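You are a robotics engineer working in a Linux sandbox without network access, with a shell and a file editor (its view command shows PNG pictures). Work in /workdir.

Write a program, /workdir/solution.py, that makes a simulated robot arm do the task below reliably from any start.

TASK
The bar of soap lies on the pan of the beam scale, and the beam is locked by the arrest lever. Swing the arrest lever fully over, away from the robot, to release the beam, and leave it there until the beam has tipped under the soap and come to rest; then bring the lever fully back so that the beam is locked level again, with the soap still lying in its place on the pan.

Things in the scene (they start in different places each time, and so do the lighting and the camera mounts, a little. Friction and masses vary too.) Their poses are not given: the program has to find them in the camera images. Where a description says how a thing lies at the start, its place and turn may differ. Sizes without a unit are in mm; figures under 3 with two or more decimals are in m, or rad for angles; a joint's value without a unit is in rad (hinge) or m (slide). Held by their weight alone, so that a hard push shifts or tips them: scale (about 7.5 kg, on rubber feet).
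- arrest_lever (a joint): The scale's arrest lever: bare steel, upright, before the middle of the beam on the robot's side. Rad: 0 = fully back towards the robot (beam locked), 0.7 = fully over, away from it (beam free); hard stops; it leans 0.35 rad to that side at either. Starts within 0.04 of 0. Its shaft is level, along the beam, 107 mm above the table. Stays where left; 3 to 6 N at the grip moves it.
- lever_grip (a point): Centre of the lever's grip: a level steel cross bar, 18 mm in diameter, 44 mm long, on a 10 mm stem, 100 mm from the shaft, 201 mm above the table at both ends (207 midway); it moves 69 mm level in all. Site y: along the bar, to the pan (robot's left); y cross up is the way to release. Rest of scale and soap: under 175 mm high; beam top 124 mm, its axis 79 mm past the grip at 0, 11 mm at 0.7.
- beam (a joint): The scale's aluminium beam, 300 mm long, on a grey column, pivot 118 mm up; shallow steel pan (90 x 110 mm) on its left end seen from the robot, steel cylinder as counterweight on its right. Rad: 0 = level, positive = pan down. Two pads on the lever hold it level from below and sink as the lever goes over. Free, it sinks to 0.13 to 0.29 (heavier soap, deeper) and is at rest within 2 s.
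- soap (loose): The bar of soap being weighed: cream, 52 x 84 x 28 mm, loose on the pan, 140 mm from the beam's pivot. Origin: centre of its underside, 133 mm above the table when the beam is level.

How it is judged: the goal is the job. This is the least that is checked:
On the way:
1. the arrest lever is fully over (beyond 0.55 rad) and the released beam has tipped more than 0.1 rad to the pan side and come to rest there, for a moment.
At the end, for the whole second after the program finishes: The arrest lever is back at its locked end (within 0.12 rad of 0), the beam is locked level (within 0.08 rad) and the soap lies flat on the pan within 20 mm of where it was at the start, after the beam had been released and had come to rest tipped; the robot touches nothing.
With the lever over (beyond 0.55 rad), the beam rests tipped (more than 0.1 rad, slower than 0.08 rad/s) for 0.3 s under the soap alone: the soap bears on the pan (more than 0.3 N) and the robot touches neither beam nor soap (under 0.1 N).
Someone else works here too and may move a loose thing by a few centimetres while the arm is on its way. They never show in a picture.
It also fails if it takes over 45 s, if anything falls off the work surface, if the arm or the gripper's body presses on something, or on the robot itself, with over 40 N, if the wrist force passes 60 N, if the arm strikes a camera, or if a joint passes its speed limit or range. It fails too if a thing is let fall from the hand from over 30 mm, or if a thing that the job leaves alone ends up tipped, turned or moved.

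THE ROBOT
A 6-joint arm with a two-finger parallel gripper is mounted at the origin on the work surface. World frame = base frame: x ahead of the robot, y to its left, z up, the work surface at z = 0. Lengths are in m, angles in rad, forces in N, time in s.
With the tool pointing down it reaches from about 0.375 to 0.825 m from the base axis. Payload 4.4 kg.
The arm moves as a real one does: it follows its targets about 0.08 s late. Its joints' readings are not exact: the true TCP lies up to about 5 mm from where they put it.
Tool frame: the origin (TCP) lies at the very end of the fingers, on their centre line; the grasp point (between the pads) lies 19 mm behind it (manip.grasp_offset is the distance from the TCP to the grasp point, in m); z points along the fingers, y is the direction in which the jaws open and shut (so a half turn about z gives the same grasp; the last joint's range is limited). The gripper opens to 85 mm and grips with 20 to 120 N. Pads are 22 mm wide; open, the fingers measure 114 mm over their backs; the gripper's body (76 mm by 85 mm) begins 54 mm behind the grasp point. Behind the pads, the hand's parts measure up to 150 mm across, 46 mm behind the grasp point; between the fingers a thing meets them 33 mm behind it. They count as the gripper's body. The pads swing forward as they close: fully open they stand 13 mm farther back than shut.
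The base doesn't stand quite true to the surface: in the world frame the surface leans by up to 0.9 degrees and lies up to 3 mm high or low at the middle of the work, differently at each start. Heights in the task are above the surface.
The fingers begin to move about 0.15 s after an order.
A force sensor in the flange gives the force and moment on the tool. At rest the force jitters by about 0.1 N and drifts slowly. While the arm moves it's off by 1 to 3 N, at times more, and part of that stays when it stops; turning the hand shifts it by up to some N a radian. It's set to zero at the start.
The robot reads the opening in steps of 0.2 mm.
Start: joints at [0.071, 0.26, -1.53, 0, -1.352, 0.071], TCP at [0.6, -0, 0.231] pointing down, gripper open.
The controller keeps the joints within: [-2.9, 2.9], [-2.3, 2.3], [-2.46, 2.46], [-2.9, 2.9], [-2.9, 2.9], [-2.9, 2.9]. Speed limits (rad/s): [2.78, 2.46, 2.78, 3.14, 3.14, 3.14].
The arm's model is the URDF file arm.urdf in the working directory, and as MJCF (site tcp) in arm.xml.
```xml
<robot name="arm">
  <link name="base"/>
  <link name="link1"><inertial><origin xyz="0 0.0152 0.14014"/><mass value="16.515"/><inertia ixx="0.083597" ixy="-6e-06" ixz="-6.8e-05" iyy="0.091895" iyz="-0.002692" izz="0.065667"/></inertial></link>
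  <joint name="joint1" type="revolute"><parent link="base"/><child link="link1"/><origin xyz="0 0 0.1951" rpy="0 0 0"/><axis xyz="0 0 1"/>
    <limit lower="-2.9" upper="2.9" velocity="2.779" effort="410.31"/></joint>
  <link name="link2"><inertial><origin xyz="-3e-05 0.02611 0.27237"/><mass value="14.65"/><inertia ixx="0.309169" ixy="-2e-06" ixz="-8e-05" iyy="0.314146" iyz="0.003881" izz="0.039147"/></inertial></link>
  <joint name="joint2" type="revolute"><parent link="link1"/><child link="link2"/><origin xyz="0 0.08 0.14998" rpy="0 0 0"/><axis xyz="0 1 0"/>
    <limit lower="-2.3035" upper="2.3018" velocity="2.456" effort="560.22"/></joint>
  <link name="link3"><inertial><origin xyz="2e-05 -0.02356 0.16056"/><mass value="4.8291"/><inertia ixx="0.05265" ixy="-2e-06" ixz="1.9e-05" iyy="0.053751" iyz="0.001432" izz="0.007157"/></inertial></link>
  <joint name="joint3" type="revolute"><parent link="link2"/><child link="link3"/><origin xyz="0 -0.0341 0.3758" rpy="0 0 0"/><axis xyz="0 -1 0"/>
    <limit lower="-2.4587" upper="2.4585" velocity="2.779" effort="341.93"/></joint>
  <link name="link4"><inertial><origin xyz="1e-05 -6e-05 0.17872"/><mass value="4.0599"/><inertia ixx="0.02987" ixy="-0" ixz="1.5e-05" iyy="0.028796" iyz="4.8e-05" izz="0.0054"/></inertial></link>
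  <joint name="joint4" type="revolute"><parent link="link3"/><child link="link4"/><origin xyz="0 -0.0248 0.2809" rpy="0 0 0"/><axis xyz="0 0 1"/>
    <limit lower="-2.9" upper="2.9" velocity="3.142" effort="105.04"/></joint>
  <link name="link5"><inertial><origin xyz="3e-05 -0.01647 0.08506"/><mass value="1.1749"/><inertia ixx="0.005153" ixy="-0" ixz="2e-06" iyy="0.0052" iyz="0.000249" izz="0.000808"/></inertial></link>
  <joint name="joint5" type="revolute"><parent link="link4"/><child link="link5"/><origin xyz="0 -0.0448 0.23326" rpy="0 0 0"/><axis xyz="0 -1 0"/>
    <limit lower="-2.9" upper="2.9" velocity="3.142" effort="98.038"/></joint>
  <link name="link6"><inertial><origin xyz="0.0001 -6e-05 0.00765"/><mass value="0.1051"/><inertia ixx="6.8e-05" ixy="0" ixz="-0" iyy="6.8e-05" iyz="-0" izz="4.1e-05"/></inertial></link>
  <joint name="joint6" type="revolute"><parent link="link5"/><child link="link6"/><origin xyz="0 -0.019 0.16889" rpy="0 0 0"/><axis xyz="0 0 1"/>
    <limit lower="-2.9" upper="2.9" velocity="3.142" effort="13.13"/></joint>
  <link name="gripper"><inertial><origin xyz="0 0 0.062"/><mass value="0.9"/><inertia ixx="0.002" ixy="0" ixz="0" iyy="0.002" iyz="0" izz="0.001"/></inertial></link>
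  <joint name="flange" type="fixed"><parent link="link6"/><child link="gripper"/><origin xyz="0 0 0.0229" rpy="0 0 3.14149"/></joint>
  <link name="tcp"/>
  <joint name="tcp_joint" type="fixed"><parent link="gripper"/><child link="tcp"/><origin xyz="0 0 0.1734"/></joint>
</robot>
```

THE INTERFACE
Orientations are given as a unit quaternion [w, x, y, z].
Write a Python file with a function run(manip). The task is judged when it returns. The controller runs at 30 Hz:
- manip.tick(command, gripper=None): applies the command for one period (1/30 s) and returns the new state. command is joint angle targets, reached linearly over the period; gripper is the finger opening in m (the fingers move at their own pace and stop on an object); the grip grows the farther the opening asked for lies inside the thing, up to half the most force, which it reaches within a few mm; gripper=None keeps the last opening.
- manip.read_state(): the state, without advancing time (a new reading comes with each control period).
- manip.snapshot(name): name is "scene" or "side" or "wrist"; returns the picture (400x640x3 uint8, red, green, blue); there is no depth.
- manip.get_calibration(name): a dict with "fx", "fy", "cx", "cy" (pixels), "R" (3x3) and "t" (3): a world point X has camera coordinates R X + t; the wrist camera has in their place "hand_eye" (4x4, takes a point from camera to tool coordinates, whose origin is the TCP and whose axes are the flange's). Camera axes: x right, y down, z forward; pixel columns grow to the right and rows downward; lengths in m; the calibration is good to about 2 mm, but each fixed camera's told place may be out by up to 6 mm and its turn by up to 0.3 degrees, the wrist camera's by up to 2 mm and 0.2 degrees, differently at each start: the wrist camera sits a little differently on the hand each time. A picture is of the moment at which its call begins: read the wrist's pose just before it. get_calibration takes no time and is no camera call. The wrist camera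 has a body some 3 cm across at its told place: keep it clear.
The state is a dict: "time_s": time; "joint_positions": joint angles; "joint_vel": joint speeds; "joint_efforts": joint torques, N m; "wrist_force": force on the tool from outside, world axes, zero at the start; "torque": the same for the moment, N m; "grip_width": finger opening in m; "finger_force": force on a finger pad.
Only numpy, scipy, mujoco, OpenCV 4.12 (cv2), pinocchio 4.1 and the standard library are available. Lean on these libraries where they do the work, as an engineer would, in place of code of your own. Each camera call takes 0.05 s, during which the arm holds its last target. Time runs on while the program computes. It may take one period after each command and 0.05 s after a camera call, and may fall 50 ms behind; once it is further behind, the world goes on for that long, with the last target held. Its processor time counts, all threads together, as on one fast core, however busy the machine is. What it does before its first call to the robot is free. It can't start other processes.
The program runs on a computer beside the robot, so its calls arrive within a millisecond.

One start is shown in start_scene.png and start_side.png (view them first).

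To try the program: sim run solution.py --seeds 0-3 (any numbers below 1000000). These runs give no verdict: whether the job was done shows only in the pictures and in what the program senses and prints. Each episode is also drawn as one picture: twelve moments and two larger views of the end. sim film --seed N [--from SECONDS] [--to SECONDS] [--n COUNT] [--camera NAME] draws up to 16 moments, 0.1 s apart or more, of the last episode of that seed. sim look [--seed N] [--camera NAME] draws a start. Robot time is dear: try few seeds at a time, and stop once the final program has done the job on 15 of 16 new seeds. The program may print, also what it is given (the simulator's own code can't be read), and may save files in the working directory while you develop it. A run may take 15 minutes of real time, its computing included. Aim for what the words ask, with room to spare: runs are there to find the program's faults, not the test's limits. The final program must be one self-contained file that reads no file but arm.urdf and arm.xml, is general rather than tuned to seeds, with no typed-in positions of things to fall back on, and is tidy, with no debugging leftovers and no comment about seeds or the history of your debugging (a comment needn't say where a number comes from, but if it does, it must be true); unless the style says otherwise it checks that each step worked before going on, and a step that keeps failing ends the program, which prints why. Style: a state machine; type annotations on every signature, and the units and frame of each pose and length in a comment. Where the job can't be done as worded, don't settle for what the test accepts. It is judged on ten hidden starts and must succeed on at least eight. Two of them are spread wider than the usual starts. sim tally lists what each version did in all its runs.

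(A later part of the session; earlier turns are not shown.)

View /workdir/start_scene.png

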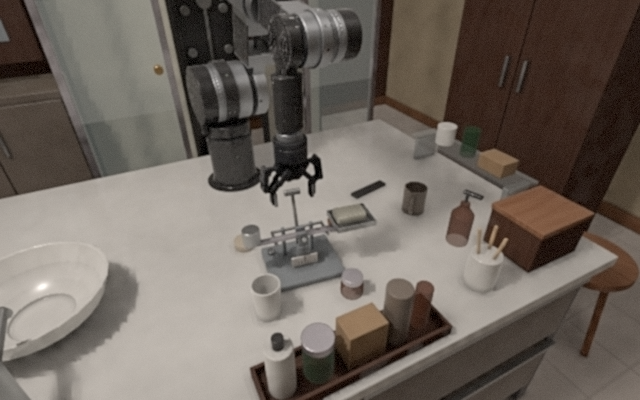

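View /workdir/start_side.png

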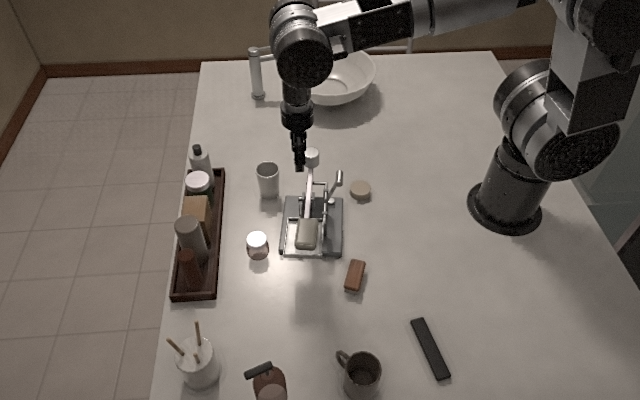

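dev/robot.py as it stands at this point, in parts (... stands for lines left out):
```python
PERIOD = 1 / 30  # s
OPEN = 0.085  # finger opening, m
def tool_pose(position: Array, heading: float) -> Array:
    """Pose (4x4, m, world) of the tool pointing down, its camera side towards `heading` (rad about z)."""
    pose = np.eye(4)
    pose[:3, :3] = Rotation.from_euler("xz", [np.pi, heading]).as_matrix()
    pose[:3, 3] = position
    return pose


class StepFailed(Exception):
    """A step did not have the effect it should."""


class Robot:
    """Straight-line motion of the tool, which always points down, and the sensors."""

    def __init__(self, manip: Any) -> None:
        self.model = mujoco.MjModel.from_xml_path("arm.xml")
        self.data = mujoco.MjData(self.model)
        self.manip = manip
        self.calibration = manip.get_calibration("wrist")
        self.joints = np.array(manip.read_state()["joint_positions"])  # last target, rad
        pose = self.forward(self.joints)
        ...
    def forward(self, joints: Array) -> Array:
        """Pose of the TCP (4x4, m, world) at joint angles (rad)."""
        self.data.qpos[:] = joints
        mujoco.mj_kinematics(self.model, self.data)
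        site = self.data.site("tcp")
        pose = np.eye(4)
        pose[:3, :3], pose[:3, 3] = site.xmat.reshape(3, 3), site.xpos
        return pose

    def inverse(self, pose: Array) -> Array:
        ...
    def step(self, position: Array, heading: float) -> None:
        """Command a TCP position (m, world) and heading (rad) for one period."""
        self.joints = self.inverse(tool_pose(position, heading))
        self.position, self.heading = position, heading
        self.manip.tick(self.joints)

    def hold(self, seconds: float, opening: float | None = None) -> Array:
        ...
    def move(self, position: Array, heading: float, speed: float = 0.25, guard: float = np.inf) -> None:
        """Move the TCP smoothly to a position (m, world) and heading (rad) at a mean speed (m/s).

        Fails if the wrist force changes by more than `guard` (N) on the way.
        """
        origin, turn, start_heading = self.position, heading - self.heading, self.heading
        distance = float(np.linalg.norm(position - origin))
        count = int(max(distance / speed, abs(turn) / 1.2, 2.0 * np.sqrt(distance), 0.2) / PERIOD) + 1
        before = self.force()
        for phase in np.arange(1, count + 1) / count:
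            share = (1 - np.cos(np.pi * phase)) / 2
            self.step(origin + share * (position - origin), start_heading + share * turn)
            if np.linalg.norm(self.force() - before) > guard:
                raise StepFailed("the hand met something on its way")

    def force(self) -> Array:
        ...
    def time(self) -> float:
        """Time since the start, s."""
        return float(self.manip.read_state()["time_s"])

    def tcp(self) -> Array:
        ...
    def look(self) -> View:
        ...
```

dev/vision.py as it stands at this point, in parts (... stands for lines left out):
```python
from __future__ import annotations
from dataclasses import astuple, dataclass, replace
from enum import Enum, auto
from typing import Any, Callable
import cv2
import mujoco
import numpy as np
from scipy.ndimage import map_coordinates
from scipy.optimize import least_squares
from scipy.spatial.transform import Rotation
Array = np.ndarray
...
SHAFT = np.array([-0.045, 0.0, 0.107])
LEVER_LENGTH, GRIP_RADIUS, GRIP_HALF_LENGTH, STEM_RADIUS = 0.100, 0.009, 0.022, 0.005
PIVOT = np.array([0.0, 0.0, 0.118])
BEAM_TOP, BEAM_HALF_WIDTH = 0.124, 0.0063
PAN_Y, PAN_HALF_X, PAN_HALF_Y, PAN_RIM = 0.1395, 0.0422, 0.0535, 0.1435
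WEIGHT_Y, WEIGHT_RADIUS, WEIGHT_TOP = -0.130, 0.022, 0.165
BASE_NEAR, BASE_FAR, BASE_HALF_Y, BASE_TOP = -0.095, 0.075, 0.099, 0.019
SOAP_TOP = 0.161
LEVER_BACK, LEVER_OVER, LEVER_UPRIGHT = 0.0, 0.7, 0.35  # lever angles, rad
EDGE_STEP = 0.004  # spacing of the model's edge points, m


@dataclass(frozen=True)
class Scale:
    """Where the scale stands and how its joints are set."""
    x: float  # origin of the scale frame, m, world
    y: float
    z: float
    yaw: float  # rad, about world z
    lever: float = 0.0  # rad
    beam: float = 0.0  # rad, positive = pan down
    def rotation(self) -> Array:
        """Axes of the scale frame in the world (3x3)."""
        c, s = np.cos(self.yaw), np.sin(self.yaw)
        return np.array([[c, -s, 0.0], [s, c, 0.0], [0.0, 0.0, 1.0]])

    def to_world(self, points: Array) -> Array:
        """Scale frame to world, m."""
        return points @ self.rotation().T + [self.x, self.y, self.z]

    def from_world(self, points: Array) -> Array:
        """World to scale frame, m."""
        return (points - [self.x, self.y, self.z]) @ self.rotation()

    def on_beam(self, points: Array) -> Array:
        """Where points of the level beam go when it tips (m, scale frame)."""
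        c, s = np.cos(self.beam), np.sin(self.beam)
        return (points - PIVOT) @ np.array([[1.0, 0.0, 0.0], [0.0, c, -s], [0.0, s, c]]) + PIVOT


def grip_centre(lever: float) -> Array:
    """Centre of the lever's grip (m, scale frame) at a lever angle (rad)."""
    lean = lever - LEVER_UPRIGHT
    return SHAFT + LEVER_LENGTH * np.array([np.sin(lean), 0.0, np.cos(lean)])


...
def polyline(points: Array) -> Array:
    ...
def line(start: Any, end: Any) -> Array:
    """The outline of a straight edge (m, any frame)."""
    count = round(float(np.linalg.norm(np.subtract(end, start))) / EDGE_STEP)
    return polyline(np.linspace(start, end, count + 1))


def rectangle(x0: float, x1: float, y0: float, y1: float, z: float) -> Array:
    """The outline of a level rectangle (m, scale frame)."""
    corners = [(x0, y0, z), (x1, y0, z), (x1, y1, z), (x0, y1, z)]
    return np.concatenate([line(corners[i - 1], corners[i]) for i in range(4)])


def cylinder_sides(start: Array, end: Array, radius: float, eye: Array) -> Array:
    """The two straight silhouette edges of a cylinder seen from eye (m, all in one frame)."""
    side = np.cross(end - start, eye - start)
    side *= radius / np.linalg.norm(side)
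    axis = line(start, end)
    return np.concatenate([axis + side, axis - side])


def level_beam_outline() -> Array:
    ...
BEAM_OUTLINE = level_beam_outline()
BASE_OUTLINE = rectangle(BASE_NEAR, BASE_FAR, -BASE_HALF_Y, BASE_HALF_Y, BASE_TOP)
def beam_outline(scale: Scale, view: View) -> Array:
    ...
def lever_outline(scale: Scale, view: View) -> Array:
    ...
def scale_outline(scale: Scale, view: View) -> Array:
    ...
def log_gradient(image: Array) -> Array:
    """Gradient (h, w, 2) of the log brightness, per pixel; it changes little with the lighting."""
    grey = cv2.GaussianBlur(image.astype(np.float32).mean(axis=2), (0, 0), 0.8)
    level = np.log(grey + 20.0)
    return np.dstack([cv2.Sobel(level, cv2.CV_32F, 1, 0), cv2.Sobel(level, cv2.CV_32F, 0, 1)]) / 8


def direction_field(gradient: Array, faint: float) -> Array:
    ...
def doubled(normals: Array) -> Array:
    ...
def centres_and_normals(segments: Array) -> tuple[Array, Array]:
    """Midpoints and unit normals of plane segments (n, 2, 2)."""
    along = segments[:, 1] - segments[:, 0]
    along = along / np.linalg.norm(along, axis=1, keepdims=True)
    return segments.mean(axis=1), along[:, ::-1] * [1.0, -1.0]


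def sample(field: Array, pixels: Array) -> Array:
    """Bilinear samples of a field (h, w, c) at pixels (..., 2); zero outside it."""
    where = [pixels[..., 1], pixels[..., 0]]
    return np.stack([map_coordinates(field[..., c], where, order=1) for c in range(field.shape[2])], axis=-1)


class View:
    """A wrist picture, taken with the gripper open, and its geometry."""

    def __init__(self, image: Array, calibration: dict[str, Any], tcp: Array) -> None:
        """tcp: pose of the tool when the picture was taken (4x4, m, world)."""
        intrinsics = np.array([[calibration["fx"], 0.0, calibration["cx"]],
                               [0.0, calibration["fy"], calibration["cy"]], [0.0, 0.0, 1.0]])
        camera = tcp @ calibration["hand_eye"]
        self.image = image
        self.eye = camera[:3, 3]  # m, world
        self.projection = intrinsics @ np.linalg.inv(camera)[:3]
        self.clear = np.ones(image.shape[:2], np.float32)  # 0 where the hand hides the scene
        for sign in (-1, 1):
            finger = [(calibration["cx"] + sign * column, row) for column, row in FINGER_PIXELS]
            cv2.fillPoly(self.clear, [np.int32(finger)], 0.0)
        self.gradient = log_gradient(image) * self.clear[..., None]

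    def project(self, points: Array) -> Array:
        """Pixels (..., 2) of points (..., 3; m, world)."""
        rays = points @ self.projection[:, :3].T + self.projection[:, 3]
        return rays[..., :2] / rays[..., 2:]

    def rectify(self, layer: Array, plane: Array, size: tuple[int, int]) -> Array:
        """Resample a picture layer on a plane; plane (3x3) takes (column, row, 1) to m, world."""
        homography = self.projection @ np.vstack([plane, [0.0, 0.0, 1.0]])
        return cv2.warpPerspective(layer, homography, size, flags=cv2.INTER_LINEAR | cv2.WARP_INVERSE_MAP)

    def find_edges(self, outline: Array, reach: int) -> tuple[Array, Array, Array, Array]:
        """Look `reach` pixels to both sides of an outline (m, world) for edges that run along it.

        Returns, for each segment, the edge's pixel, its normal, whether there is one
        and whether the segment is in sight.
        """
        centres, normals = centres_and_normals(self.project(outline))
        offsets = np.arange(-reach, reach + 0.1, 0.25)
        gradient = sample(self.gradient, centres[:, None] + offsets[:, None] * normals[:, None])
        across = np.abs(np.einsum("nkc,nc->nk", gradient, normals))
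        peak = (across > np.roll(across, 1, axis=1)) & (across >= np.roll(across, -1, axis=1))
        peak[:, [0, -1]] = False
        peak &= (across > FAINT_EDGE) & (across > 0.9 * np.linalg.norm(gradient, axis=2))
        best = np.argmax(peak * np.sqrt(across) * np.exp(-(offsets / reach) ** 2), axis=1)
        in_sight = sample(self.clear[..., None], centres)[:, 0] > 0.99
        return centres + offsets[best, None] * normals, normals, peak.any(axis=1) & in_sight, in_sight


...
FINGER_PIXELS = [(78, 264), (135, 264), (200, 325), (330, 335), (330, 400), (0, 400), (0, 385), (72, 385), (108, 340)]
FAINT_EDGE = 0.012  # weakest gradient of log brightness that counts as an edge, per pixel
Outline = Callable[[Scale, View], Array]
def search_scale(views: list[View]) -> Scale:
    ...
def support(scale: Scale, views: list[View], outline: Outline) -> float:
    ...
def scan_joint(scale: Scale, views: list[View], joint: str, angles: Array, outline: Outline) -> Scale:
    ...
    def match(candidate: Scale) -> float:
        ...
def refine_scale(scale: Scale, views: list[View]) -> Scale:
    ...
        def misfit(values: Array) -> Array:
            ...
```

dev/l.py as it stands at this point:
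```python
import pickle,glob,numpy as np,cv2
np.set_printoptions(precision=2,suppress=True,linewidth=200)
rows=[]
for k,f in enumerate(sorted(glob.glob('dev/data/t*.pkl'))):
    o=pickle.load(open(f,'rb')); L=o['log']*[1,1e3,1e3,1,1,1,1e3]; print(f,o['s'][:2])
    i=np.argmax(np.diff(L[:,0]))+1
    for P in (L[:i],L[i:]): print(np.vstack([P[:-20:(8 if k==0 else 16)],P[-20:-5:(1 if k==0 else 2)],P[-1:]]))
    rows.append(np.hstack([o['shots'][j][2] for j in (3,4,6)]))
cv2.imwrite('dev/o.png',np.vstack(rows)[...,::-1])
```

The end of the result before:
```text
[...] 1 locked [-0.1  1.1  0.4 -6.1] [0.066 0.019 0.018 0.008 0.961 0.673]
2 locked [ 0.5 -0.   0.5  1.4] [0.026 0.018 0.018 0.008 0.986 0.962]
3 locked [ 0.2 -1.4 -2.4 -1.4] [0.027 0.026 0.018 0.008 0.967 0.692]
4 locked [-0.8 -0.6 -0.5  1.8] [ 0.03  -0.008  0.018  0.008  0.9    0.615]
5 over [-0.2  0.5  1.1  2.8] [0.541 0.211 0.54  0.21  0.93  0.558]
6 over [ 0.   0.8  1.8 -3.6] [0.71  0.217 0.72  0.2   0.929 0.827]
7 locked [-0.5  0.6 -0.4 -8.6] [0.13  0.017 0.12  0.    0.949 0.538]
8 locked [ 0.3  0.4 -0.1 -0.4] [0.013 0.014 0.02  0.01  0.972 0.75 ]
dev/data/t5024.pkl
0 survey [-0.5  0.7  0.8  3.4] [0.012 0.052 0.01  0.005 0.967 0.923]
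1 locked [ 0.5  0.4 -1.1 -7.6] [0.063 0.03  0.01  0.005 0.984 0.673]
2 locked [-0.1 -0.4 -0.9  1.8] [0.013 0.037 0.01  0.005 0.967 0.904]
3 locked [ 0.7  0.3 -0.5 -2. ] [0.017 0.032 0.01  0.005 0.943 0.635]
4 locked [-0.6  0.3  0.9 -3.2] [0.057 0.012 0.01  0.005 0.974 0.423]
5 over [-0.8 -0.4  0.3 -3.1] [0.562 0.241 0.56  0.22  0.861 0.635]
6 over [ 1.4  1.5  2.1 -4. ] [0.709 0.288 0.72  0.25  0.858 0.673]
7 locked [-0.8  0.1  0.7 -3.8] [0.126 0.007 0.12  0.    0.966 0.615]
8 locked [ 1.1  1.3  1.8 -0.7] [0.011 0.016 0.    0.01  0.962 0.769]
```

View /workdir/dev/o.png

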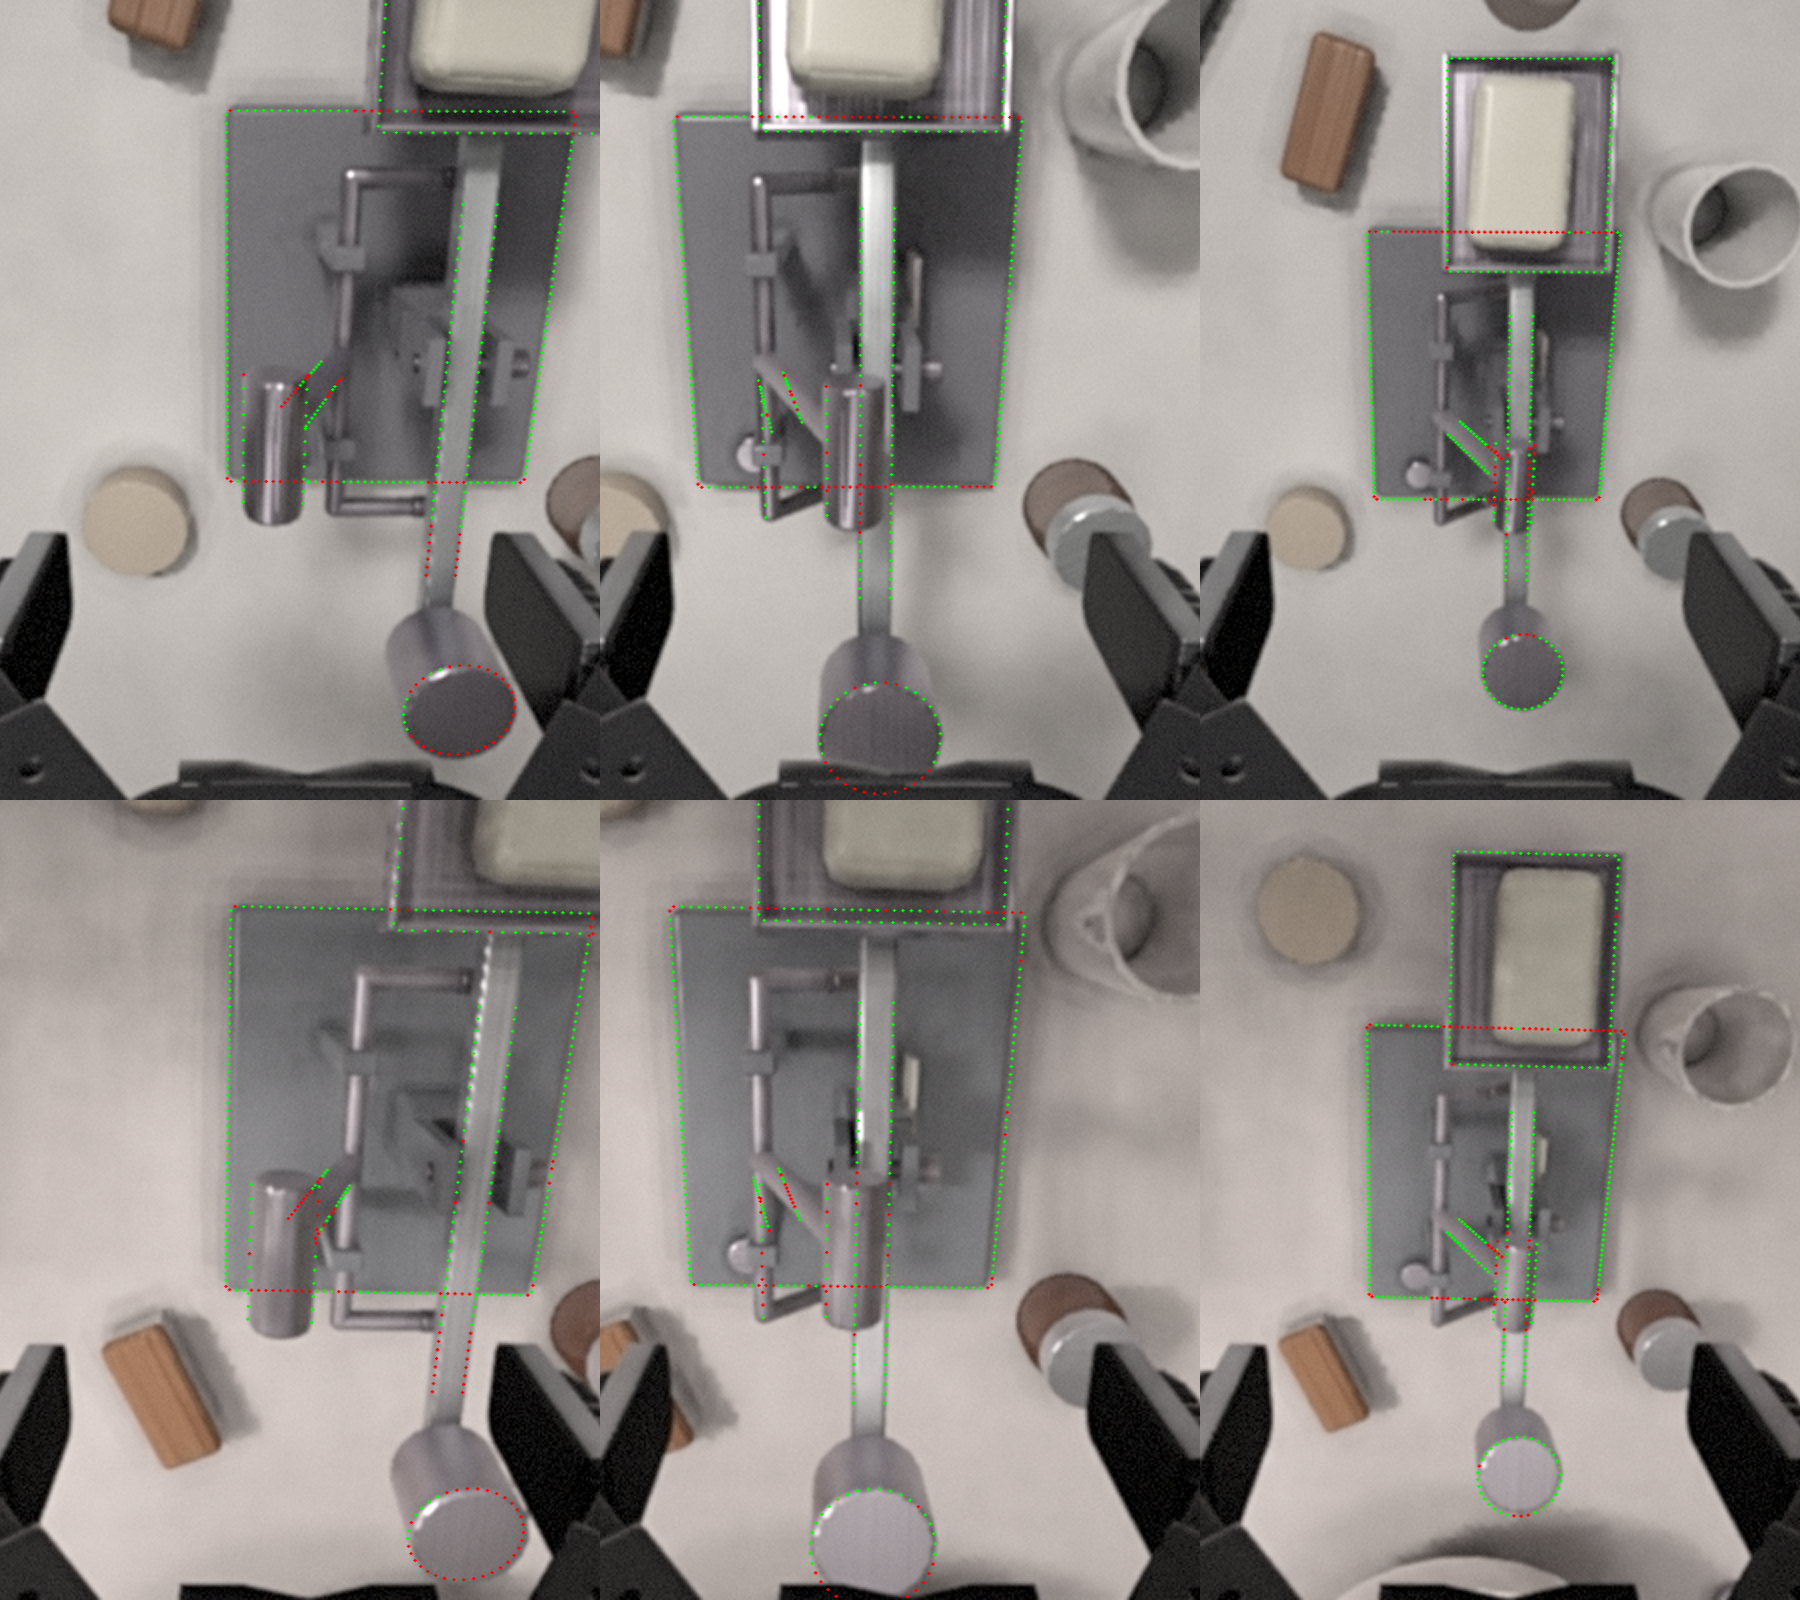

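```bash
cd /workdir; cat > solution.py <<'E'
"""Release a beam scale with its arrest lever, let the beam settle, and lock it again.

The scale is found by fitting an edge model to wrist pictures. The fingers then straddle the
lever's grip loosely and push it along its arc until the force sensor feels the hard stop.
After each swing the hand lifts off and the camera checks the lever and the beam.

Lengths are in m, angles in rad, forces in N. "World" is the robot's base frame. The "scale
frame" has its origin on the table under the beam's pivot, x the way to release, y along the
beam towards the pan and z up.
"""
from __future__ import annotations

from collections import Counter
from dataclasses import astuple, dataclass, replace
from enum import Enum, auto
from typing import Any, Callable

import cv2
import mujoco
import numpy as np
from numpy.typing import ArrayLike
from scipy.ndimage import map_coordinates
from scipy.optimize import least_squares
from scipy.spatial.transform import Rotation

Array = np.ndarray

# The scale's shape with the beam level: m, scale frame.
SHAFT = np.array([-0.045, 0.0, 0.107])
LEVER_LENGTH, STEM_RADIUS, GRIP_RADIUS, GRIP_HALF_LENGTH = 0.100, 0.005, 0.009, 0.022
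PIVOT = np.array([0.0, 0.0, 0.118])
BEAM_TOP, BEAM_HALF_WIDTH, BEAM_BARE_Y = 0.124, 0.0063, (-0.096, 0.064)
PAN_Y, PAN_HALF_X, PAN_HALF_Y, PAN_RIM = 0.1395, 0.0422, 0.0535, 0.1435  # the rim's inner edge
WEIGHT_Y, WEIGHT_RADIUS, WEIGHT_TOP = -0.130, 0.022, 0.165
BASE_NEAR, BASE_FAR, BASE_HALF_Y, BASE_TOP = -0.095, 0.075, 0.099, 0.019
SOAP_TOP = 0.161
SOAP_AREA = 0.052 * 0.084  # m^2
LEVER_BACK, LEVER_UPRIGHT, LEVER_OVER = 0.0, 0.35, 0.7  # lever angles, rad

# Vision.
EDGE_STEP = 0.004  # spacing of the model's edge points, m
FAINT_EDGE = 0.012  # weakest gradient of log brightness, per pixel, that counts as an edge
MIN_SUPPORT = 0.7  # share of the model's edges that must be found in a picture
# What each half of the open hand hides in a wrist picture: (columns from the centre, row).
HAND_PIXELS = [(76, 262), (135, 262), (200, 322), (330, 332), (330, 400), (0, 400), (0, 375),
               (76, 375), (104, 340)]
REACH_CENTRE, REACH_HALF_SIZE = (0.57, 0.0), (0.27, 0.48)  # the area searched: m, world x and y
SURVEY_POINTS = [(0.58, 0.0, 0.45), (0.50, 0.22, 0.45), (0.50, -0.22, 0.45), (0.70, 0.0, 0.42)]  # TCP: m, world
# TCP (m, scale frame) from which the whole scale is in sight and the lever's stem is seen side-on.
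VIEWPOINTS = {LEVER_BACK: np.array([0.02, 0.065, 0.37]), LEVER_OVER: np.array([-0.05, 0.065, 0.37])}

# Motion.
PERIOD = 1 / 30  # s
OPEN, CAGE = 0.085, 0.030  # finger openings, m
PLAY = CAGE / 2 - GRIP_RADIUS  # gap between the centred grip and either pad, m
HOVER_HEIGHT = 0.25  # TCP above the table, clear of the grip, m
TIP_DEPTH = 0.013  # TCP below the grip's centre, m
SWING_SPEED, CREEP_SPEED = 0.025, 0.005  # m/s
STOP_WINDOW = 0.008  # the hard stop must be felt within this of where it is expected, m
STOP_FORCE = 11.0  # N against the push: more than the lever's friction, too little to shift the scale
BUMP_FORCE = 8.0  # N: unexpected contact

# Checks.
LEVER_TOLERANCE = 0.08  # rad from a stop, as the camera sees it
BEAM_TIPPED = 0.08  # rad: between a locked beam (0) and the least that a free one sinks (0.13)
BEAM_STILL = 0.012  # rad of change over WATCH_TIME
WATCH_TIME = 0.5  # s
SOAP_TOLERANCE = 0.012  # m
MAX_FAILURES = 4  # of any one step
LAST_RETRY = 36.0  # s since the start


class StepFailed(Exception):
    """A step did not have the effect it should."""


# ---------------------------------------------------------------- model of the scale

@dataclass(frozen=True)
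class Scale:
    """Where the scale stands and how its joints are set."""
    x: float  # origin of the scale frame: m, world
    y: float
    z: float = 0.0
    yaw: float = 0.0  # rad about world z
    lever: float = 0.0  # rad
    beam: float = 0.0  # rad, positive = pan down

    def rotation(self) -> Array:
        """Axes of the scale frame in the world (3x3)."""
        c, s = np.cos(self.yaw), np.sin(self.yaw)
        return np.array([[c, -s, 0.0], [s, c, 0.0], [0.0, 0.0, 1.0]])

    def to_world(self, points: Array) -> Array:
        """Scale frame to world, m."""
        return points @ self.rotation().T + [self.x, self.y, self.z]

    def from_world(self, points: Array) -> Array:
        """World to scale frame, m."""
        return (points - [self.x, self.y, self.z]) @ self.rotation()

    def on_beam(self, points: Array) -> Array:
        """Where points of the level beam go when it tips (m, scale frame)."""
        c, s = np.cos(self.beam), np.sin(self.beam)
        return (points - PIVOT) @ np.array([[1.0, 0.0, 0.0], [0.0, c, -s], [0.0, s, c]]) + PIVOT


def grip_centre(lever: float) -> Array:
    """Centre of the lever's grip (m, scale frame) at a lever angle (rad)."""
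    lean = lever - LEVER_UPRIGHT
    return SHAFT + LEVER_LENGTH * np.array([np.sin(lean), 0.0, np.cos(lean)])


def grip_height(x: float) -> float:
    """Height of the grip's centre when it is at x, or at the stop before x (m, scale frame)."""
    x = np.clip(x, grip_centre(LEVER_BACK)[0], grip_centre(LEVER_OVER)[0])
    return float(SHAFT[2] + np.sqrt(LEVER_LENGTH ** 2 - (x - SHAFT[0]) ** 2))


def polyline(points: Array) -> Array:
    """An outline, that is an array (n, 2, 3) of short segments, through the points (m, any frame)."""
    return np.stack([points[:-1], points[1:]], axis=1)


def line(start: ArrayLike, end: ArrayLike) -> Array:
    """The outline of a straight edge (m, any frame)."""
    count = int(np.linalg.norm(np.subtract(end, start)) / EDGE_STEP + 1e-6)
    return polyline(np.linspace(start, end, count + 1))


def rectangle(x0: float, x1: float, y0: float, y1: float, z: float) -> Array:
    """The outline of a level rectangle (m, scale frame)."""
    corners = [(x0, y0, z), (x1, y0, z), (x1, y1, z), (x0, y1, z)]
    return np.concatenate([line(corners[i - 1], corners[i]) for i in range(4)])


def circle(y: float, z: float, radius: float) -> Array:
    """The outline of a level circle above the beam (m, scale frame)."""
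    turn = np.linspace(0.0, 2 * np.pi, 37)
    return polyline(np.c_[radius * np.cos(turn), y + radius * np.sin(turn), np.full_like(turn, z)])


def cylinder_sides(start: Array, end: Array, radius: float, eye: Array) -> Array:
    """The two straight silhouette edges of a cylinder seen from eye (m, all in one frame)."""
    side = np.cross(end - start, eye - start)
    side *= radius / np.linalg.norm(side)
    axis = line(start, end)
    return np.concatenate([axis + side, axis - side])


# Outlines: m, scale frame, beam level.
BEAM_OUTLINE = np.concatenate([
    rectangle(-PAN_HALF_X, PAN_HALF_X, PAN_Y - PAN_HALF_Y, PAN_Y + PAN_HALF_Y, PAN_RIM),
    *(line((x, BEAM_BARE_Y[0], BEAM_TOP), (x, BEAM_BARE_Y[1], BEAM_TOP))
      for x in (-BEAM_HALF_WIDTH, BEAM_HALF_WIDTH)),
    circle(WEIGHT_Y, WEIGHT_TOP, WEIGHT_RADIUS)])
BASE_OUTLINE = rectangle(BASE_NEAR, BASE_FAR, -BASE_HALF_Y, BASE_HALF_Y, BASE_TOP)[::2]


def beam_outline(scale: Scale, eye: Array) -> Array:
    """The edges that move with the beam (m, world); they are the same from any eye."""
    return scale.to_world(scale.on_beam(BEAM_OUTLINE))


def lever_outline(scale: Scale, eye: Array) -> Array:
    """The silhouette of the lever's grip and stem seen from eye (m, world)."""
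    eye, grip = scale.from_world(eye), grip_centre(scale.lever)
    half, stem = np.array([0.0, GRIP_HALF_LENGTH, 0.0]), grip - SHAFT
    return scale.to_world(np.concatenate([
        cylinder_sides(grip - half, grip + half, GRIP_RADIUS, eye),
        cylinder_sides(SHAFT + 0.15 * stem, SHAFT + 0.75 * stem, STEM_RADIUS, eye)]))


def scale_outline(scale: Scale, eye: Array) -> Array:
    """The edges of beam, lever and base seen from eye (m, world)."""
    return np.concatenate([beam_outline(scale, eye), lever_outline(scale, eye), scale.to_world(BASE_OUTLINE)])


# ---------------------------------------------------------------- vision

def log_gradient(image: Array) -> Array:
    """Gradient (h, w, 2) of the log brightness, per pixel; it changes little with the lighting."""
    grey = cv2.cvtColor(image, cv2.COLOR_RGB2GRAY).astype(np.float32)
    level = np.log(cv2.GaussianBlur(grey, (0, 0), 0.8) + 20.0)
    return np.dstack([cv2.Sobel(level, cv2.CV_32F, 1, 0), cv2.Sobel(level, cv2.CV_32F, 0, 1)]) / 8


def direction(vectors: Array, faint: float = 0.0) -> Array:
    """(cos, sin) of twice the angle of vectors (..., 2), fading out for those shorter than `faint`."""
    x, y = vectors[..., 0], vectors[..., 1]
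    return np.stack([x * x - y * y, 2 * x * y], axis=-1) / (x * x + y * y + faint ** 2)[..., None]


def centres_and_normals(segments: Array) -> tuple[Array, Array]:
    """Midpoints and unit normals of plane segments (n, 2, 2)."""
    along = segments[:, 1] - segments[:, 0]
    along = along / np.linalg.norm(along, axis=1, keepdims=True)
    return segments.mean(axis=1), along[:, ::-1] * [1.0, -1.0]


def sample(field: Array, pixels: Array) -> Array:
    """Bilinear samples of a field (h, w, c) at pixels (..., 2); zero outside it."""
    where = [pixels[..., 1], pixels[..., 0]]
    return np.stack([map_coordinates(field[..., c], where, order=1) for c in range(field.shape[2])], axis=-1)


class View:
    """A wrist picture, taken with the gripper open, and its geometry."""

    def __init__(self, image: Array, calibration: dict[str, Any], tcp: Array) -> None:
        """tcp: pose of the tool when the picture was taken (4x4, m, world)."""
        intrinsics = np.array([[calibration["fx"], 0.0, calibration["cx"]],
                               [0.0, calibration["fy"], calibration["cy"]], [0.0, 0.0, 1.0]])
        camera = tcp @ calibration["hand_eye"]  # 4x4, m, world
        self.image = image
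        self.eye = camera[:3, 3]  # m, world
        self.projection = intrinsics @ np.linalg.inv(camera)[:3]
        self.clear = np.zeros(image.shape[:2], np.float32)  # 1 away from the border and the hand
        self.clear[3:-3, 3:-3] = 1.0
        for sign in (-1, 1):
            hand = [(calibration["cx"] + sign * column, row) for column, row in HAND_PIXELS]
            cv2.fillPoly(self.clear, [np.int32(hand)], 0.0)
        self.gradient = log_gradient(image) * self.clear[..., None]

    def project(self, points: Array) -> Array:
        """Pixels (..., 2) of points (..., 3; m, world)."""
        rays = points @ self.projection[:, :3].T + self.projection[:, 3]
        return rays[..., :2] / rays[..., 2:]

    def rectify(self, layer: Array, plane: Array, size: tuple[int, int]) -> Array:
        """Resample a picture layer on a plane; plane (3x3) takes (column, row, 1) to m, world."""
        homography = self.projection @ np.vstack([plane, [0.0, 0.0, 1.0]])
        return cv2.warpPerspective(layer, homography, size, flags=cv2.INTER_LINEAR | cv2.WARP_INVERSE_MAP)

    def find_edges(self, outline: Array, reach: int) -> tuple[Array, Array, Array]:
        """Look `reach` pixels to both sides of an outline (m, world) for edges that run along it.

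        Returns, for each segment, the edge's pixel, its normal and whether there is one.
        """
        centres, normals = centres_and_normals(self.project(outline))
        offsets = np.arange(-reach, reach + 0.1, 0.25)
        gradient = sample(self.gradient, centres[:, None] + offsets[:, None] * normals[:, None])
        across = np.abs(np.einsum("nkc,nc->nk", gradient, normals))
        peak = (across > np.roll(across, 1, axis=1)) & (across >= np.roll(across, -1, axis=1))
        peak[:, [0, -1]] = False
        peak &= (across > FAINT_EDGE) & (across > 0.9 * np.linalg.norm(gradient, axis=2))
        best = np.argmax(peak * np.sqrt(across) * np.exp(-(offsets / reach) ** 2), axis=1)
        return centres + offsets[best, None] * normals, normals, peak.any(axis=1)

    def support(self, outline: Array) -> float:
        """The share of an outline's (m, world) visible part that lies on edges; low if little is in sight."""
        visible = sample(self.clear[..., None], self.project(outline.mean(axis=1))).sum()
        return float(self.find_edges(outline, 2)[2].sum() / max(visible, 0.55 * len(outline)))


def search_scale(view: View, guess: Scale, half_size: tuple[float, float], half_turn: float) -> Scale:
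    """Try every place within half_size (m, world x and y) and turn within half_turn (rad) of the guess."""
    cell, margin = 0.003, 75  # m; cells that the model extends from its origin
    columns, rows = (2 * round(half / cell) + 1 for half in half_size)
    corner = np.array([guess.x, guess.y]) - cell * np.array([columns // 2, rows // 2])  # m, world
    x, _, z = grip_centre(guess.lever)
    model = np.concatenate([guess.on_beam(BEAM_OUTLINE[::2]), BASE_OUTLINE[::2],
                            rectangle(x - GRIP_RADIUS, x + GRIP_RADIUS, -GRIP_HALF_LENGTH, GRIP_HALF_LENGTH, z)])
    layers = np.rint(model[:, 0, 2] / 0.004).astype(int)

    # The picture's edge directions on a level plane at the height of each layer of the model.
    fields = {}
    size = (2 * (columns + 2 * margin), 2 * (rows + 2 * margin))
    for layer in np.unique(layers):
        plane = np.array([[cell / 2, 0.0, corner[0] - margin * cell], [0.0, cell / 2, corner[1] - margin * cell],
                          [0.0, 0.0, guess.z + model[layers == layer, 0, 2].mean()]])
        field = direction(log_gradient(view.rectify(view.image, plane, size)), 0.03)
        fields[layer] = cv2.split(cv2.pyrDown(field * view.rectify(view.clear, plane, size)[..., None]))

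    candidates = []
    for yaw in guess.yaw + np.arange(-half_turn, half_turn + 1e-6, 0.035):
        centres, normals = centres_and_normals(Scale(0.0, 0.0, yaw=yaw).to_world(model)[..., :2])
        cells = np.rint(centres / cell).astype(int) + margin
        score = np.zeros((rows, columns), np.float32)
        for (column, row), weights, layer in zip(cells, direction(normals), layers):
            for field, weight in zip(fields[layer], weights):
                cv2.scaleAdd(field[row:row + rows, column:column + columns], weight, score, score)
        _, top, _, place = cv2.minMaxLoc(score)
        candidates.append((top, *(corner + cell * np.array(place)), yaw))
    _, x, y, yaw = max(candidates)
    return replace(guess, x=x, y=y, yaw=yaw)


def scan_joints(view: View, scale: Scale) -> Scale:
    """Set the lever and the beam to the angles at which they best match the picture."""
    field = cv2.GaussianBlur(direction(view.gradient, 0.04), (0, 0), 1.0)

    def match(outline: Array) -> float:
        """How well an outline (m, world) runs along the picture's edges."""
        centres, normals = centres_and_normals(view.project(outline))
        return float(np.sum(sample(field, centres) * direction(normals)))

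    lever = max(np.arange(LEVER_BACK, LEVER_OVER + 0.005, 0.01),
                key=lambda angle: match(lever_outline(replace(scale, lever=angle), view.eye)))
    beam = max(np.arange(-0.03, 0.35, 0.01),
               key=lambda angle: match(beam_outline(replace(scale, beam=angle), view.eye)))
    return replace(scale, lever=lever, beam=beam)


def refine_scale(view: View, scale: Scale) -> Scale:
    """Pull the model onto the nearest edges in the picture, and check that it then lies on them."""
    start = np.array(astuple(scale))
    leash = np.array([0.01, 0.01, 0.003, 0.05, 0.05, 0.02])  # changes (m, rad) that cost as much as a pixel

    def misfit(values: Array, pixels: Array, normals: Array, found: Array) -> Array:
        """Distances (pixels) of the model from the edges found."""
        centres = view.project(scale_outline(Scale(*values), view.eye).mean(axis=1))
        return np.r_[np.sum((centres - pixels) * normals, axis=1)[found], (values - start) / leash]

    for reach in (7, 5, 3, 3):
        edges = view.find_edges(scale_outline(scale, view.eye), reach)
        scale = Scale(*least_squares(misfit, astuple(scale), args=edges, loss="soft_l1",
                                     f_scale=reach / 4, x_scale=leash, max_nfev=6).x)
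    support = view.support(beam_outline(scale, view.eye))
    if support < MIN_SUPPORT:
        raise StepFailed(f"the scale is not recognised (only {support:.0%} of its edges found)")
    return scale


def track_scale(view: View, last: Scale) -> Scale:
    """Find the scale again, allowing for someone having moved it a few centimetres."""
    return refine_scale(view, search_scale(view, last, (0.06, 0.06), 0.28))


def find_soap(view: View, scale: Scale) -> Array:
    """Centre of the soap on the level pan (m, scale frame x and y): the pan's yellowest patch."""
    cell = 0.001  # m
    corner = np.array([-0.045, PAN_Y - 0.055, SOAP_TOP])  # m, scale frame
    plane = np.c_[cell * scale.rotation()[:, :2], scale.to_world(corner)]
    top = cv2.GaussianBlur(view.rectify(view.image, plane, (91, 111)), (0, 0), 1.5)
    yellowness = cv2.cvtColor(top, cv2.COLOR_RGB2LAB)[..., 2]
    mask = cv2.threshold(yellowness, 0, 1, cv2.THRESH_BINARY | cv2.THRESH_OTSU)[1]
    mask = cv2.morphologyEx(mask, cv2.MORPH_OPEN, np.ones((11, 11), np.uint8))
    _, _, stats, centres = cv2.connectedComponentsWithStats(mask)
    areas = stats[1:, cv2.CC_STAT_AREA] * cell ** 2
    if not len(areas) or not 0.5 < areas.max() / SOAP_AREA < 1.6:
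        raise StepFailed("the soap is not seen on the pan")
    return corner[:2] + cell * centres[1 + np.argmax(areas)]


# ---------------------------------------------------------------- robot

class Robot:
    """Straight-line motion of the tool, which always points down, and the sensors.

    A heading is the direction of the tool's camera side, in rad about world z.
    """

    def __init__(self, manip: Any) -> None:
        self.model = mujoco.MjModel.from_xml_path("arm.xml")
        self.data = mujoco.MjData(self.model)
        self.manip = manip
        self.calibration = manip.get_calibration("wrist")
        self.joints = np.array(manip.read_state()["joint_positions"])  # last target, rad
        pose = self.forward(self.joints)
        self.position = pose[:3, 3]  # last target of the TCP: m, world
        self.heading = float(np.arctan2(pose[1, 0], pose[0, 0]))

    def forward(self, joints: Array) -> Array:
        """Pose of the TCP (4x4, m, world) at joint angles (rad)."""
        self.data.qpos[:] = joints
        mujoco.mj_kinematics(self.model, self.data)
        site = self.data.site("tcp")
        pose = np.eye(4)
        pose[:3, :3], pose[:3, 3] = site.xmat.reshape(3, 3), site.xpos
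        return pose

    def inverse(self, position: Array, heading: float) -> Array:
        """Joint angles (rad) near the last target for a TCP position (m, world) and heading (rad)."""
        rotation = Rotation.from_euler("xz", [np.pi, heading]).as_matrix()
        joints, jacobian = self.joints.copy(), np.zeros((6, 6))
        for _ in range(50):
            now = self.forward(joints)
            error = np.r_[position - now[:3, 3], Rotation.from_matrix(rotation @ now[:3, :3].T).as_rotvec()]
            if np.linalg.norm(error) < 1e-5:
                if np.all(np.abs(joints) < np.abs(self.model.jnt_range).min(axis=1) - 0.01):
                    return joints
                break
            mujoco.mj_comPos(self.model, self.data)
            mujoco.mj_jacSite(self.model, self.data, jacobian[:3], jacobian[3:], self.model.site("tcp").id)
            change = np.linalg.lstsq(jacobian, error, rcond=1e-4)[0]
            joints += change * min(1.0, 0.2 / np.abs(change).max())
        raise StepFailed(f"the arm cannot reach {position.round(3)}")

    def step(self, position: Array, heading: float) -> None:
        """Command a TCP position (m, world) and heading (rad) for one period."""
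        self.joints = self.inverse(position, heading)
        self.position, self.heading = position, heading
        self.manip.tick(self.joints)

    def hold(self, seconds: float, opening: float | None = None) -> None:
        """Keep the arm's target, with a new finger opening (m) if one is given."""
        for _ in range(round(seconds / PERIOD)):
            self.manip.tick(self.joints, opening)

    def move(self, position: Array, heading: float, speed: float = 0.25, guard: float = np.inf) -> None:
        """Move the TCP smoothly to a position (m, world) and heading (rad) at a mean speed (m/s).

        Fails if the wrist force changes by more than `guard` (N) on the way.
        """
        origin, first_heading, before = self.position, self.heading, self.force()
        distance = float(np.linalg.norm(position - origin))
        joint_travel = np.abs(self.inverse(position, heading) - self.joints).max()  # rad
        seconds = max(distance / speed, joint_travel / 1.1, 2.0 * np.sqrt(distance), 0.2)
        for phase in np.linspace(0.0, np.pi, int(seconds / PERIOD) + 2)[1:]:
            share = (1 - np.cos(phase)) / 2
            self.step(origin + share * (position - origin), first_heading + share * (heading - first_heading))
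            if np.linalg.norm(self.force() - before) > guard:
                raise StepFailed("the hand met something on its way")

    def force(self) -> Array:
        """Force on the tool: N, world."""
        return np.array(self.manip.read_state()["wrist_force"])

    def opening(self) -> float:
        """Finger opening, m."""
        return float(self.manip.read_state()["grip_width"])

    def time(self) -> float:
        """Time since the start, s."""
        return float(self.manip.read_state()["time_s"])

    def look(self, settle: float = 0.25) -> View:
        """Let the arm settle (s) and take a wrist picture."""
        self.hold(settle)
        tcp = self.forward(np.array(self.manip.read_state()["joint_positions"]))
        return View(self.manip.snapshot("wrist"), self.calibration, tcp)


# ---------------------------------------------------------------- the job

class State(Enum):
    SURVEY = auto()
    INSPECT = auto()
    APPROACH = auto()
    STRADDLE = auto()
    SWING = auto()
    LIFT_OFF = auto()
    CHECK_TIPPED = auto()
    CHECK_LOCKED = auto()
    DONE = auto()


class Job:
    """The state machine. APPROACH to LIFT_OFF run twice: with the lever's goal over, then back."""

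    def __init__(self, robot: Robot) -> None:
        self.robot = robot
        self.scale = Scale(*REACH_CENTRE)  # only the centre of the search until SURVEY has succeeded
        self.goal = LEVER_OVER  # rad
        self.soap_start: Array | None = None  # m, scale frame x and y
        self.surveys = 0
        # For each state: its step, and the state to go on from if that fails.
        self.steps: dict[State, tuple[Callable[[], State], State]] = {
            State.SURVEY: (self.survey, State.SURVEY),
            State.INSPECT: (self.inspect, State.SURVEY),
            State.APPROACH: (self.approach, State.INSPECT),
            State.STRADDLE: (self.straddle, State.INSPECT),
            State.SWING: (self.swing, State.INSPECT),
            State.LIFT_OFF: (self.lift_off, State.INSPECT),
            State.CHECK_TIPPED: (self.check_tipped, State.INSPECT),
            State.CHECK_LOCKED: (self.check_locked, State.INSPECT),
        }

    def run(self) -> None:
        """Step through the states until the job is done or a step keeps failing."""
        state, failures = State.SURVEY, Counter()
        while state is not State.DONE:
            step, fallback = self.steps[state]
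            try:
                state = step()
            except StepFailed as reason:
                print(f"{self.robot.time():.1f} s: {state.name} failed: {reason}")
                failures[state] += 1
                self.withdraw()
                if failures[state] >= MAX_FAILURES or self.robot.time() > LAST_RETRY:
                    why = "it keeps failing" if failures[state] >= MAX_FAILURES else "no time is left to try again"
                    print(f"Giving up at {state.name}: {why}.")
                    return
                state = fallback
        print(f"Done after {self.robot.time():.1f} s.")

    def heading(self) -> float:
        """The heading (rad, world) with the jaws across the grip and the camera on the pan's side."""
        return self.scale.yaw + np.pi / 2

    def go(self, point: ArrayLike, speed: float = 0.25, guard: float = np.inf) -> None:
        """Move the TCP to a point (m, scale frame); speed in m/s, guard in N."""
        self.robot.move(self.scale.to_world(np.asarray(point)), self.heading(), speed, guard)

    def withdraw(self) -> None:
        """Open the fingers and rise straight up clear of the lever, unless the hand is clear already."""
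        robot, height = self.robot, self.scale.z + HOVER_HEIGHT  # m, world
        if robot.opening() < OPEN - 0.005:
            robot.hold(0.5, OPEN)
        if robot.position[2] < height - 0.001:
            robot.move(np.r_[robot.position[:2], height], robot.heading)

    def measure(self, stop: float) -> View:
        """Look at the whole scale from the viewpoint for a lever stop (rad) and update its estimate."""
        self.go(VIEWPOINTS[stop])
        view = self.robot.look()
        scale = search_scale(view, scan_joints(view, self.scale), (0.06, 0.06), 0.28)
        self.scale = refine_scale(view, scan_joints(view, scale))
        return view

    def survey(self) -> State:
        """Search the whole work area from high up, from a new point at each try."""
        self.robot.move(np.array(SURVEY_POINTS[self.surveys % len(SURVEY_POINTS)]), 0.0)
        self.surveys += 1
        view = self.robot.look()
        centre = Scale(*REACH_CENTRE, lever=self.scale.lever, beam=self.scale.beam)
        self.scale = refine_scale(view, search_scale(view, centre, REACH_HALF_SIZE, 1.5))
        return State.INSPECT

    def inspect(self) -> State:
        """Measure the scale from nearby and, the first time, note where the soap lies."""
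        view = self.measure(LEVER_OVER if self.scale.lever > LEVER_UPRIGHT else LEVER_BACK)
        if self.soap_start is None:
            self.soap_start = find_soap(view, self.scale)
        scale = self.scale
        print(f"Scale at ({scale.x:.3f}, {scale.y:.3f}, {scale.z:.3f}) m, yaw {scale.yaw:.2f} rad; "
              f"lever {scale.lever:.3f} rad, beam {scale.beam:.3f} rad.")
        return State.APPROACH

    def approach(self) -> State:
        """Hover over the grip and make sure that the scale still stands where it did."""
        before = self.scale
        grip = grip_centre(before.lever)
        self.go([grip[0], 0.0, HOVER_HEIGHT])
        # From here the camera looks along the stem, so the joint angles measured before are kept.
        self.scale = replace(track_scale(self.robot.look(), before), lever=before.lever, beam=before.beam)
        shift = np.linalg.norm(self.scale.to_world(grip) - before.to_world(grip))
        if shift > 0.008:
            raise StepFailed(f"the scale has moved by {1000 * shift:.0f} mm")
        return State.STRADDLE

    def straddle(self) -> State:
        """Lower the open fingers to both sides of the grip and close them until it has a little play."""
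        robot, before = self.robot, self.robot.force()
        lever = np.clip(self.scale.lever, LEVER_BACK, LEVER_OVER)
        self.go(grip_centre(lever) - [0.0, 0.0, TIP_DEPTH], speed=0.06, guard=BUMP_FORCE)
        for _ in range(round(0.7 / PERIOD)):
            robot.hold(PERIOD, CAGE)
            if np.linalg.norm(robot.force() - before) > BUMP_FORCE:
                raise StepFailed("a finger met something while closing")
        if abs(robot.opening() - CAGE) > 0.002:
            raise StepFailed(f"the fingers stopped at {1000 * robot.opening():.0f} mm")
        return State.SWING

    def swing(self) -> State:
        """Push the grip along its arc, creeping at the end, until the hard stop is felt; then ease off."""
        robot, scale, unloaded = self.robot, self.scale, self.robot.force()
        way = np.sign(self.goal - LEVER_UPRIGHT)  # along the scale frame's x
        push = way * scale.rotation()[:, 0]  # unit vector, world
        end = grip_centre(self.goal)[0] + way * PLAY  # TCP with the lever at its stop: m, scale frame x
        remaining = way * (end - scale.from_world(robot.position)[0])  # m
        felt = False
        while not felt and remaining > -STOP_WINDOW:
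            speed = np.interp(remaining, [STOP_WINDOW, 2 * STOP_WINDOW], [CREEP_SPEED, SWING_SPEED])
            remaining -= speed * PERIOD
            x = end - way * remaining
            robot.step(scale.to_world(np.array([x, 0.0, grip_height(x - way * PLAY) - TIP_DEPTH])), self.heading())
            load = robot.force() - unloaded  # N, world
            felt = -load @ push > STOP_FORCE or np.linalg.norm(load) > 2 * STOP_FORCE
        robot.move(robot.position - PLAY * push, robot.heading)
        if not felt:
            raise StepFailed("no hard stop was felt")
        if remaining > STOP_WINDOW:
            raise StepFailed(f"the lever is blocked {1000 * remaining:.0f} mm short of its stop")
        print(f"Hard stop felt {-1000 * remaining:+.1f} mm past the expected place.")
        self.scale = replace(scale, lever=self.goal)
        return State.LIFT_OFF

    def lift_off(self) -> State:
        """Leave the lever to itself."""
        self.withdraw()
        if self.robot.opening() < OPEN - 0.005:
            raise StepFailed("the fingers did not open")
        return State.CHECK_TIPPED if self.goal == LEVER_OVER else State.CHECK_LOCKED

    def check_lever(self) -> View:
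        """See that the lever has stayed at its goal."""
        view = self.measure(self.goal)
        if abs(self.scale.lever - self.goal) > LEVER_TOLERANCE:
            raise StepFailed(f"the lever stands at {self.scale.lever:.2f} rad, not {self.goal} rad")
        return view

    def check_tipped(self) -> State:
        """Watch until the released beam rests tipped to the pan's side."""
        self.check_lever()
        for _ in range(5):
            last = self.scale.beam
            self.scale = refine_scale(self.robot.look(WATCH_TIME), self.scale)
            if self.scale.beam > BEAM_TIPPED and abs(self.scale.beam - last) < BEAM_STILL:
                print(f"Lever over at {self.scale.lever:.3f} rad; beam at rest at {self.scale.beam:.3f} rad.")
                self.goal = LEVER_BACK
                return State.APPROACH
        raise StepFailed(f"the beam has not come to rest tipped (it is at {self.scale.beam:.2f} rad)")

    def check_locked(self) -> State:
        """See that the beam is level again and the soap lies where it did."""
        view = self.check_lever()
        if abs(self.scale.beam) > BEAM_TIPPED:
            raise StepFailed(f"the beam is not level (it is at {self.scale.beam:.2f} rad)")
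        shift = np.linalg.norm(find_soap(view, self.scale) - self.soap_start)
        if shift > SOAP_TOLERANCE:
            raise StepFailed(f"the soap has moved by {1000 * shift:.0f} mm on the pan")
        print(f"Lever back at {self.scale.lever:.3f} rad; beam at {self.scale.beam:.3f} rad; "
              f"soap {1000 * shift:.1f} mm from where it lay.")
        return State.DONE


def run(manip: Any) -> None:
    """Do the job."""
    cv2.setNumThreads(1)
    Job(Robot(manip)).run()
E
cat > dev/e2.py <<'E'
import sys,pickle,glob,time; sys.path.insert(0,'.')
from solution import *; import solution
np.set_printoptions(precision=3,suppress=True,linewidth=200)
solution.MIN_SUPPORT=0
P=pickle.load(open('dev/P.pkl','rb')); rng=np.random.default_rng(0)
sup=lambda v,s: round(v.support(beam_outline(s,v.eye)),2)
for p,f in zip(P,sorted(glob.glob('dev/data/t*.pkl'))):
    o=pickle.load(open(f,'rb')); s0=Scale(*p[:6]); print(f)
    V=[View(im,o['cal'],T) for _,T,im in o['shots']]
    t=time.process_time(); s=refine_scale(V[0],search_scale(V[0],Scale(*REACH_CENTRE),REACH_HALF_SIZE,1.5)); print('survey',np.array(astuple(s))-p[:6],sup(V[0],s),time.process_time()-t)
    for dy in(-.27,.27):
        w=refine_scale(V[0],search_scale(V[0],replace(s0,y=s0.y+dy),(.2,.15),1.5)); print('  false',sup(V[0],w))
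    w=refine_scale(V[0],search_scale(V[0],replace(s0,yaw=s0.yaw+1.7),(.2,.15),1.4)); print('  false turn',sup(V[0],w))
    for j in (2,4,6,8):
      for k in range(2):
        g=replace(s0,x=s0.x+rng.uniform(-.04,.04),y=s0.y+rng.uniform(-.04,.04),yaw=s0.yaw+rng.uniform(-.2,.2)); v=V[j]; t=time.process_time()
        if j==4: s=track_scale(v,g)
        else: s=refine_scale(v,scan_joints(v,search_scale(v,scan_joints(v,g),(.06,.06),.28)))
        print(j,(np.array(astuple(s))-p[:6])[:4]*1e3,np.array([s.lever,s.beam]),sup(v,s),find_soap(v,s)*1e3 if j in(2,8) else '',round(time.process_time()-t,2))
E
python3 dev/e2.py
```

```text
dev/data/t5022.pkl
survey [-0.002 -0.001 -0.001 -0.003 -0.015 -0.017] 0.94 1.194189813
  false 0.47
  false 0.41
  false turn 0.48
2 [0.461 0.805 0.031 4.945] [0.025 0.025] 0.94 [ -4.693 139.209] 0.66
2 [  0.846   0.716  -0.538 -11.608] [0.02  0.043] 0.95 [ -7.446 139.152] 0.32
4 [ 0.315  0.351 -0.986  1.067] [0.022 0.002] 0.96  0.17
4 [-0.006  2.394  0.709 -2.75 ] [0.025 0.018] 0.95  0.18
6 [ 0.163  0.508 -0.685  3.256] [0.66  0.179] 0.93  0.45
6 [ 0.045  0.191 -0.188  3.742] [0.705 0.173] 0.93  0.24
8 [ 0.21  -0.075 -0.438  1.734] [-0.003 -0.019] 0.96 [ -6.345 139.897] 0.43
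8 [ 0.214 -0.064 -0.452  1.686] [-0.003 -0.019] 0.96 [ -6.343 139.903] 0.48
dev/data/t5023.pkl
survey [-0.002 -0.001 -0.003  0.006 -0.003  0.017] 0.92 0.7950444959999992
  false 0.32
  false 0.35
  false turn 0.32
2 [ 0.527 -0.021  0.488  1.366] [0.025 0.019] 0.99 [  6.936 140.428] 0.37
2 [ 0.529 -0.011  0.528  1.291] [0.026 0.019] 0.99 [  6.952 140.438] 0.25
4 [-0.777  0.616  0.566 -4.384] [0.033 0.015] 0.88  0.19
4 [-0.749 -0.546 -0.394  2.033] [ 0.029 -0.009] 0.83  0.19
6 [ 0.107  0.889  1.013 -3.942] [0.402 0.214] 0.91  0.25
6 [ 0.135  0.775  1.754 -2.903] [0.709 0.217] 0.91  0.48
8 [ 0.274  0.41  -0.075 -0.478] [0.013 0.014] 0.97 [  4.75  140.017] 0.48
8 [ 0.271  0.502 -0.32  -1.002] [0.271 0.015] 0.97 [  4.834 140.01 ] 0.25
dev/data/t5024.pkl
survey [-0.001  0.001  0.001  0.004  0.002  0.048] 0.96 0.8237489080000007
  false 0.27
  false 0.4
  false turn 0.38
2 [-0.097 -0.425 -0.915  1.712] [0.011 0.039] 0.97 [  2.276 139.478] 0.29
2 [ 2.552  2.137  0.903 -5.816] [0.117 0.224] 0.8 [  1.133 135.858] 0.56
4 [-0.682  0.168  0.604 -2.223] [0.021 0.01 ] 0.96  0.18
4 [-0.671  0.203  0.644 -1.937] [0.021 0.008] 0.96  0.17
6 [ 1.543  1.682  2.468 -1.682] [0.708 0.277] 0.86  0.52
6 [1.615 1.888 3.283 3.466] [0.27  0.258] 0.91  0.5
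8 [ 1.059  1.257  1.793 -0.464] [0.01  0.016] 0.95 [ -0.347 148.522] 0.49
8 [ 1.161  1.414  2.073 -0.56 ] [0.011 0.014] 0.95 [ -0.342 148.236] 0.49
```

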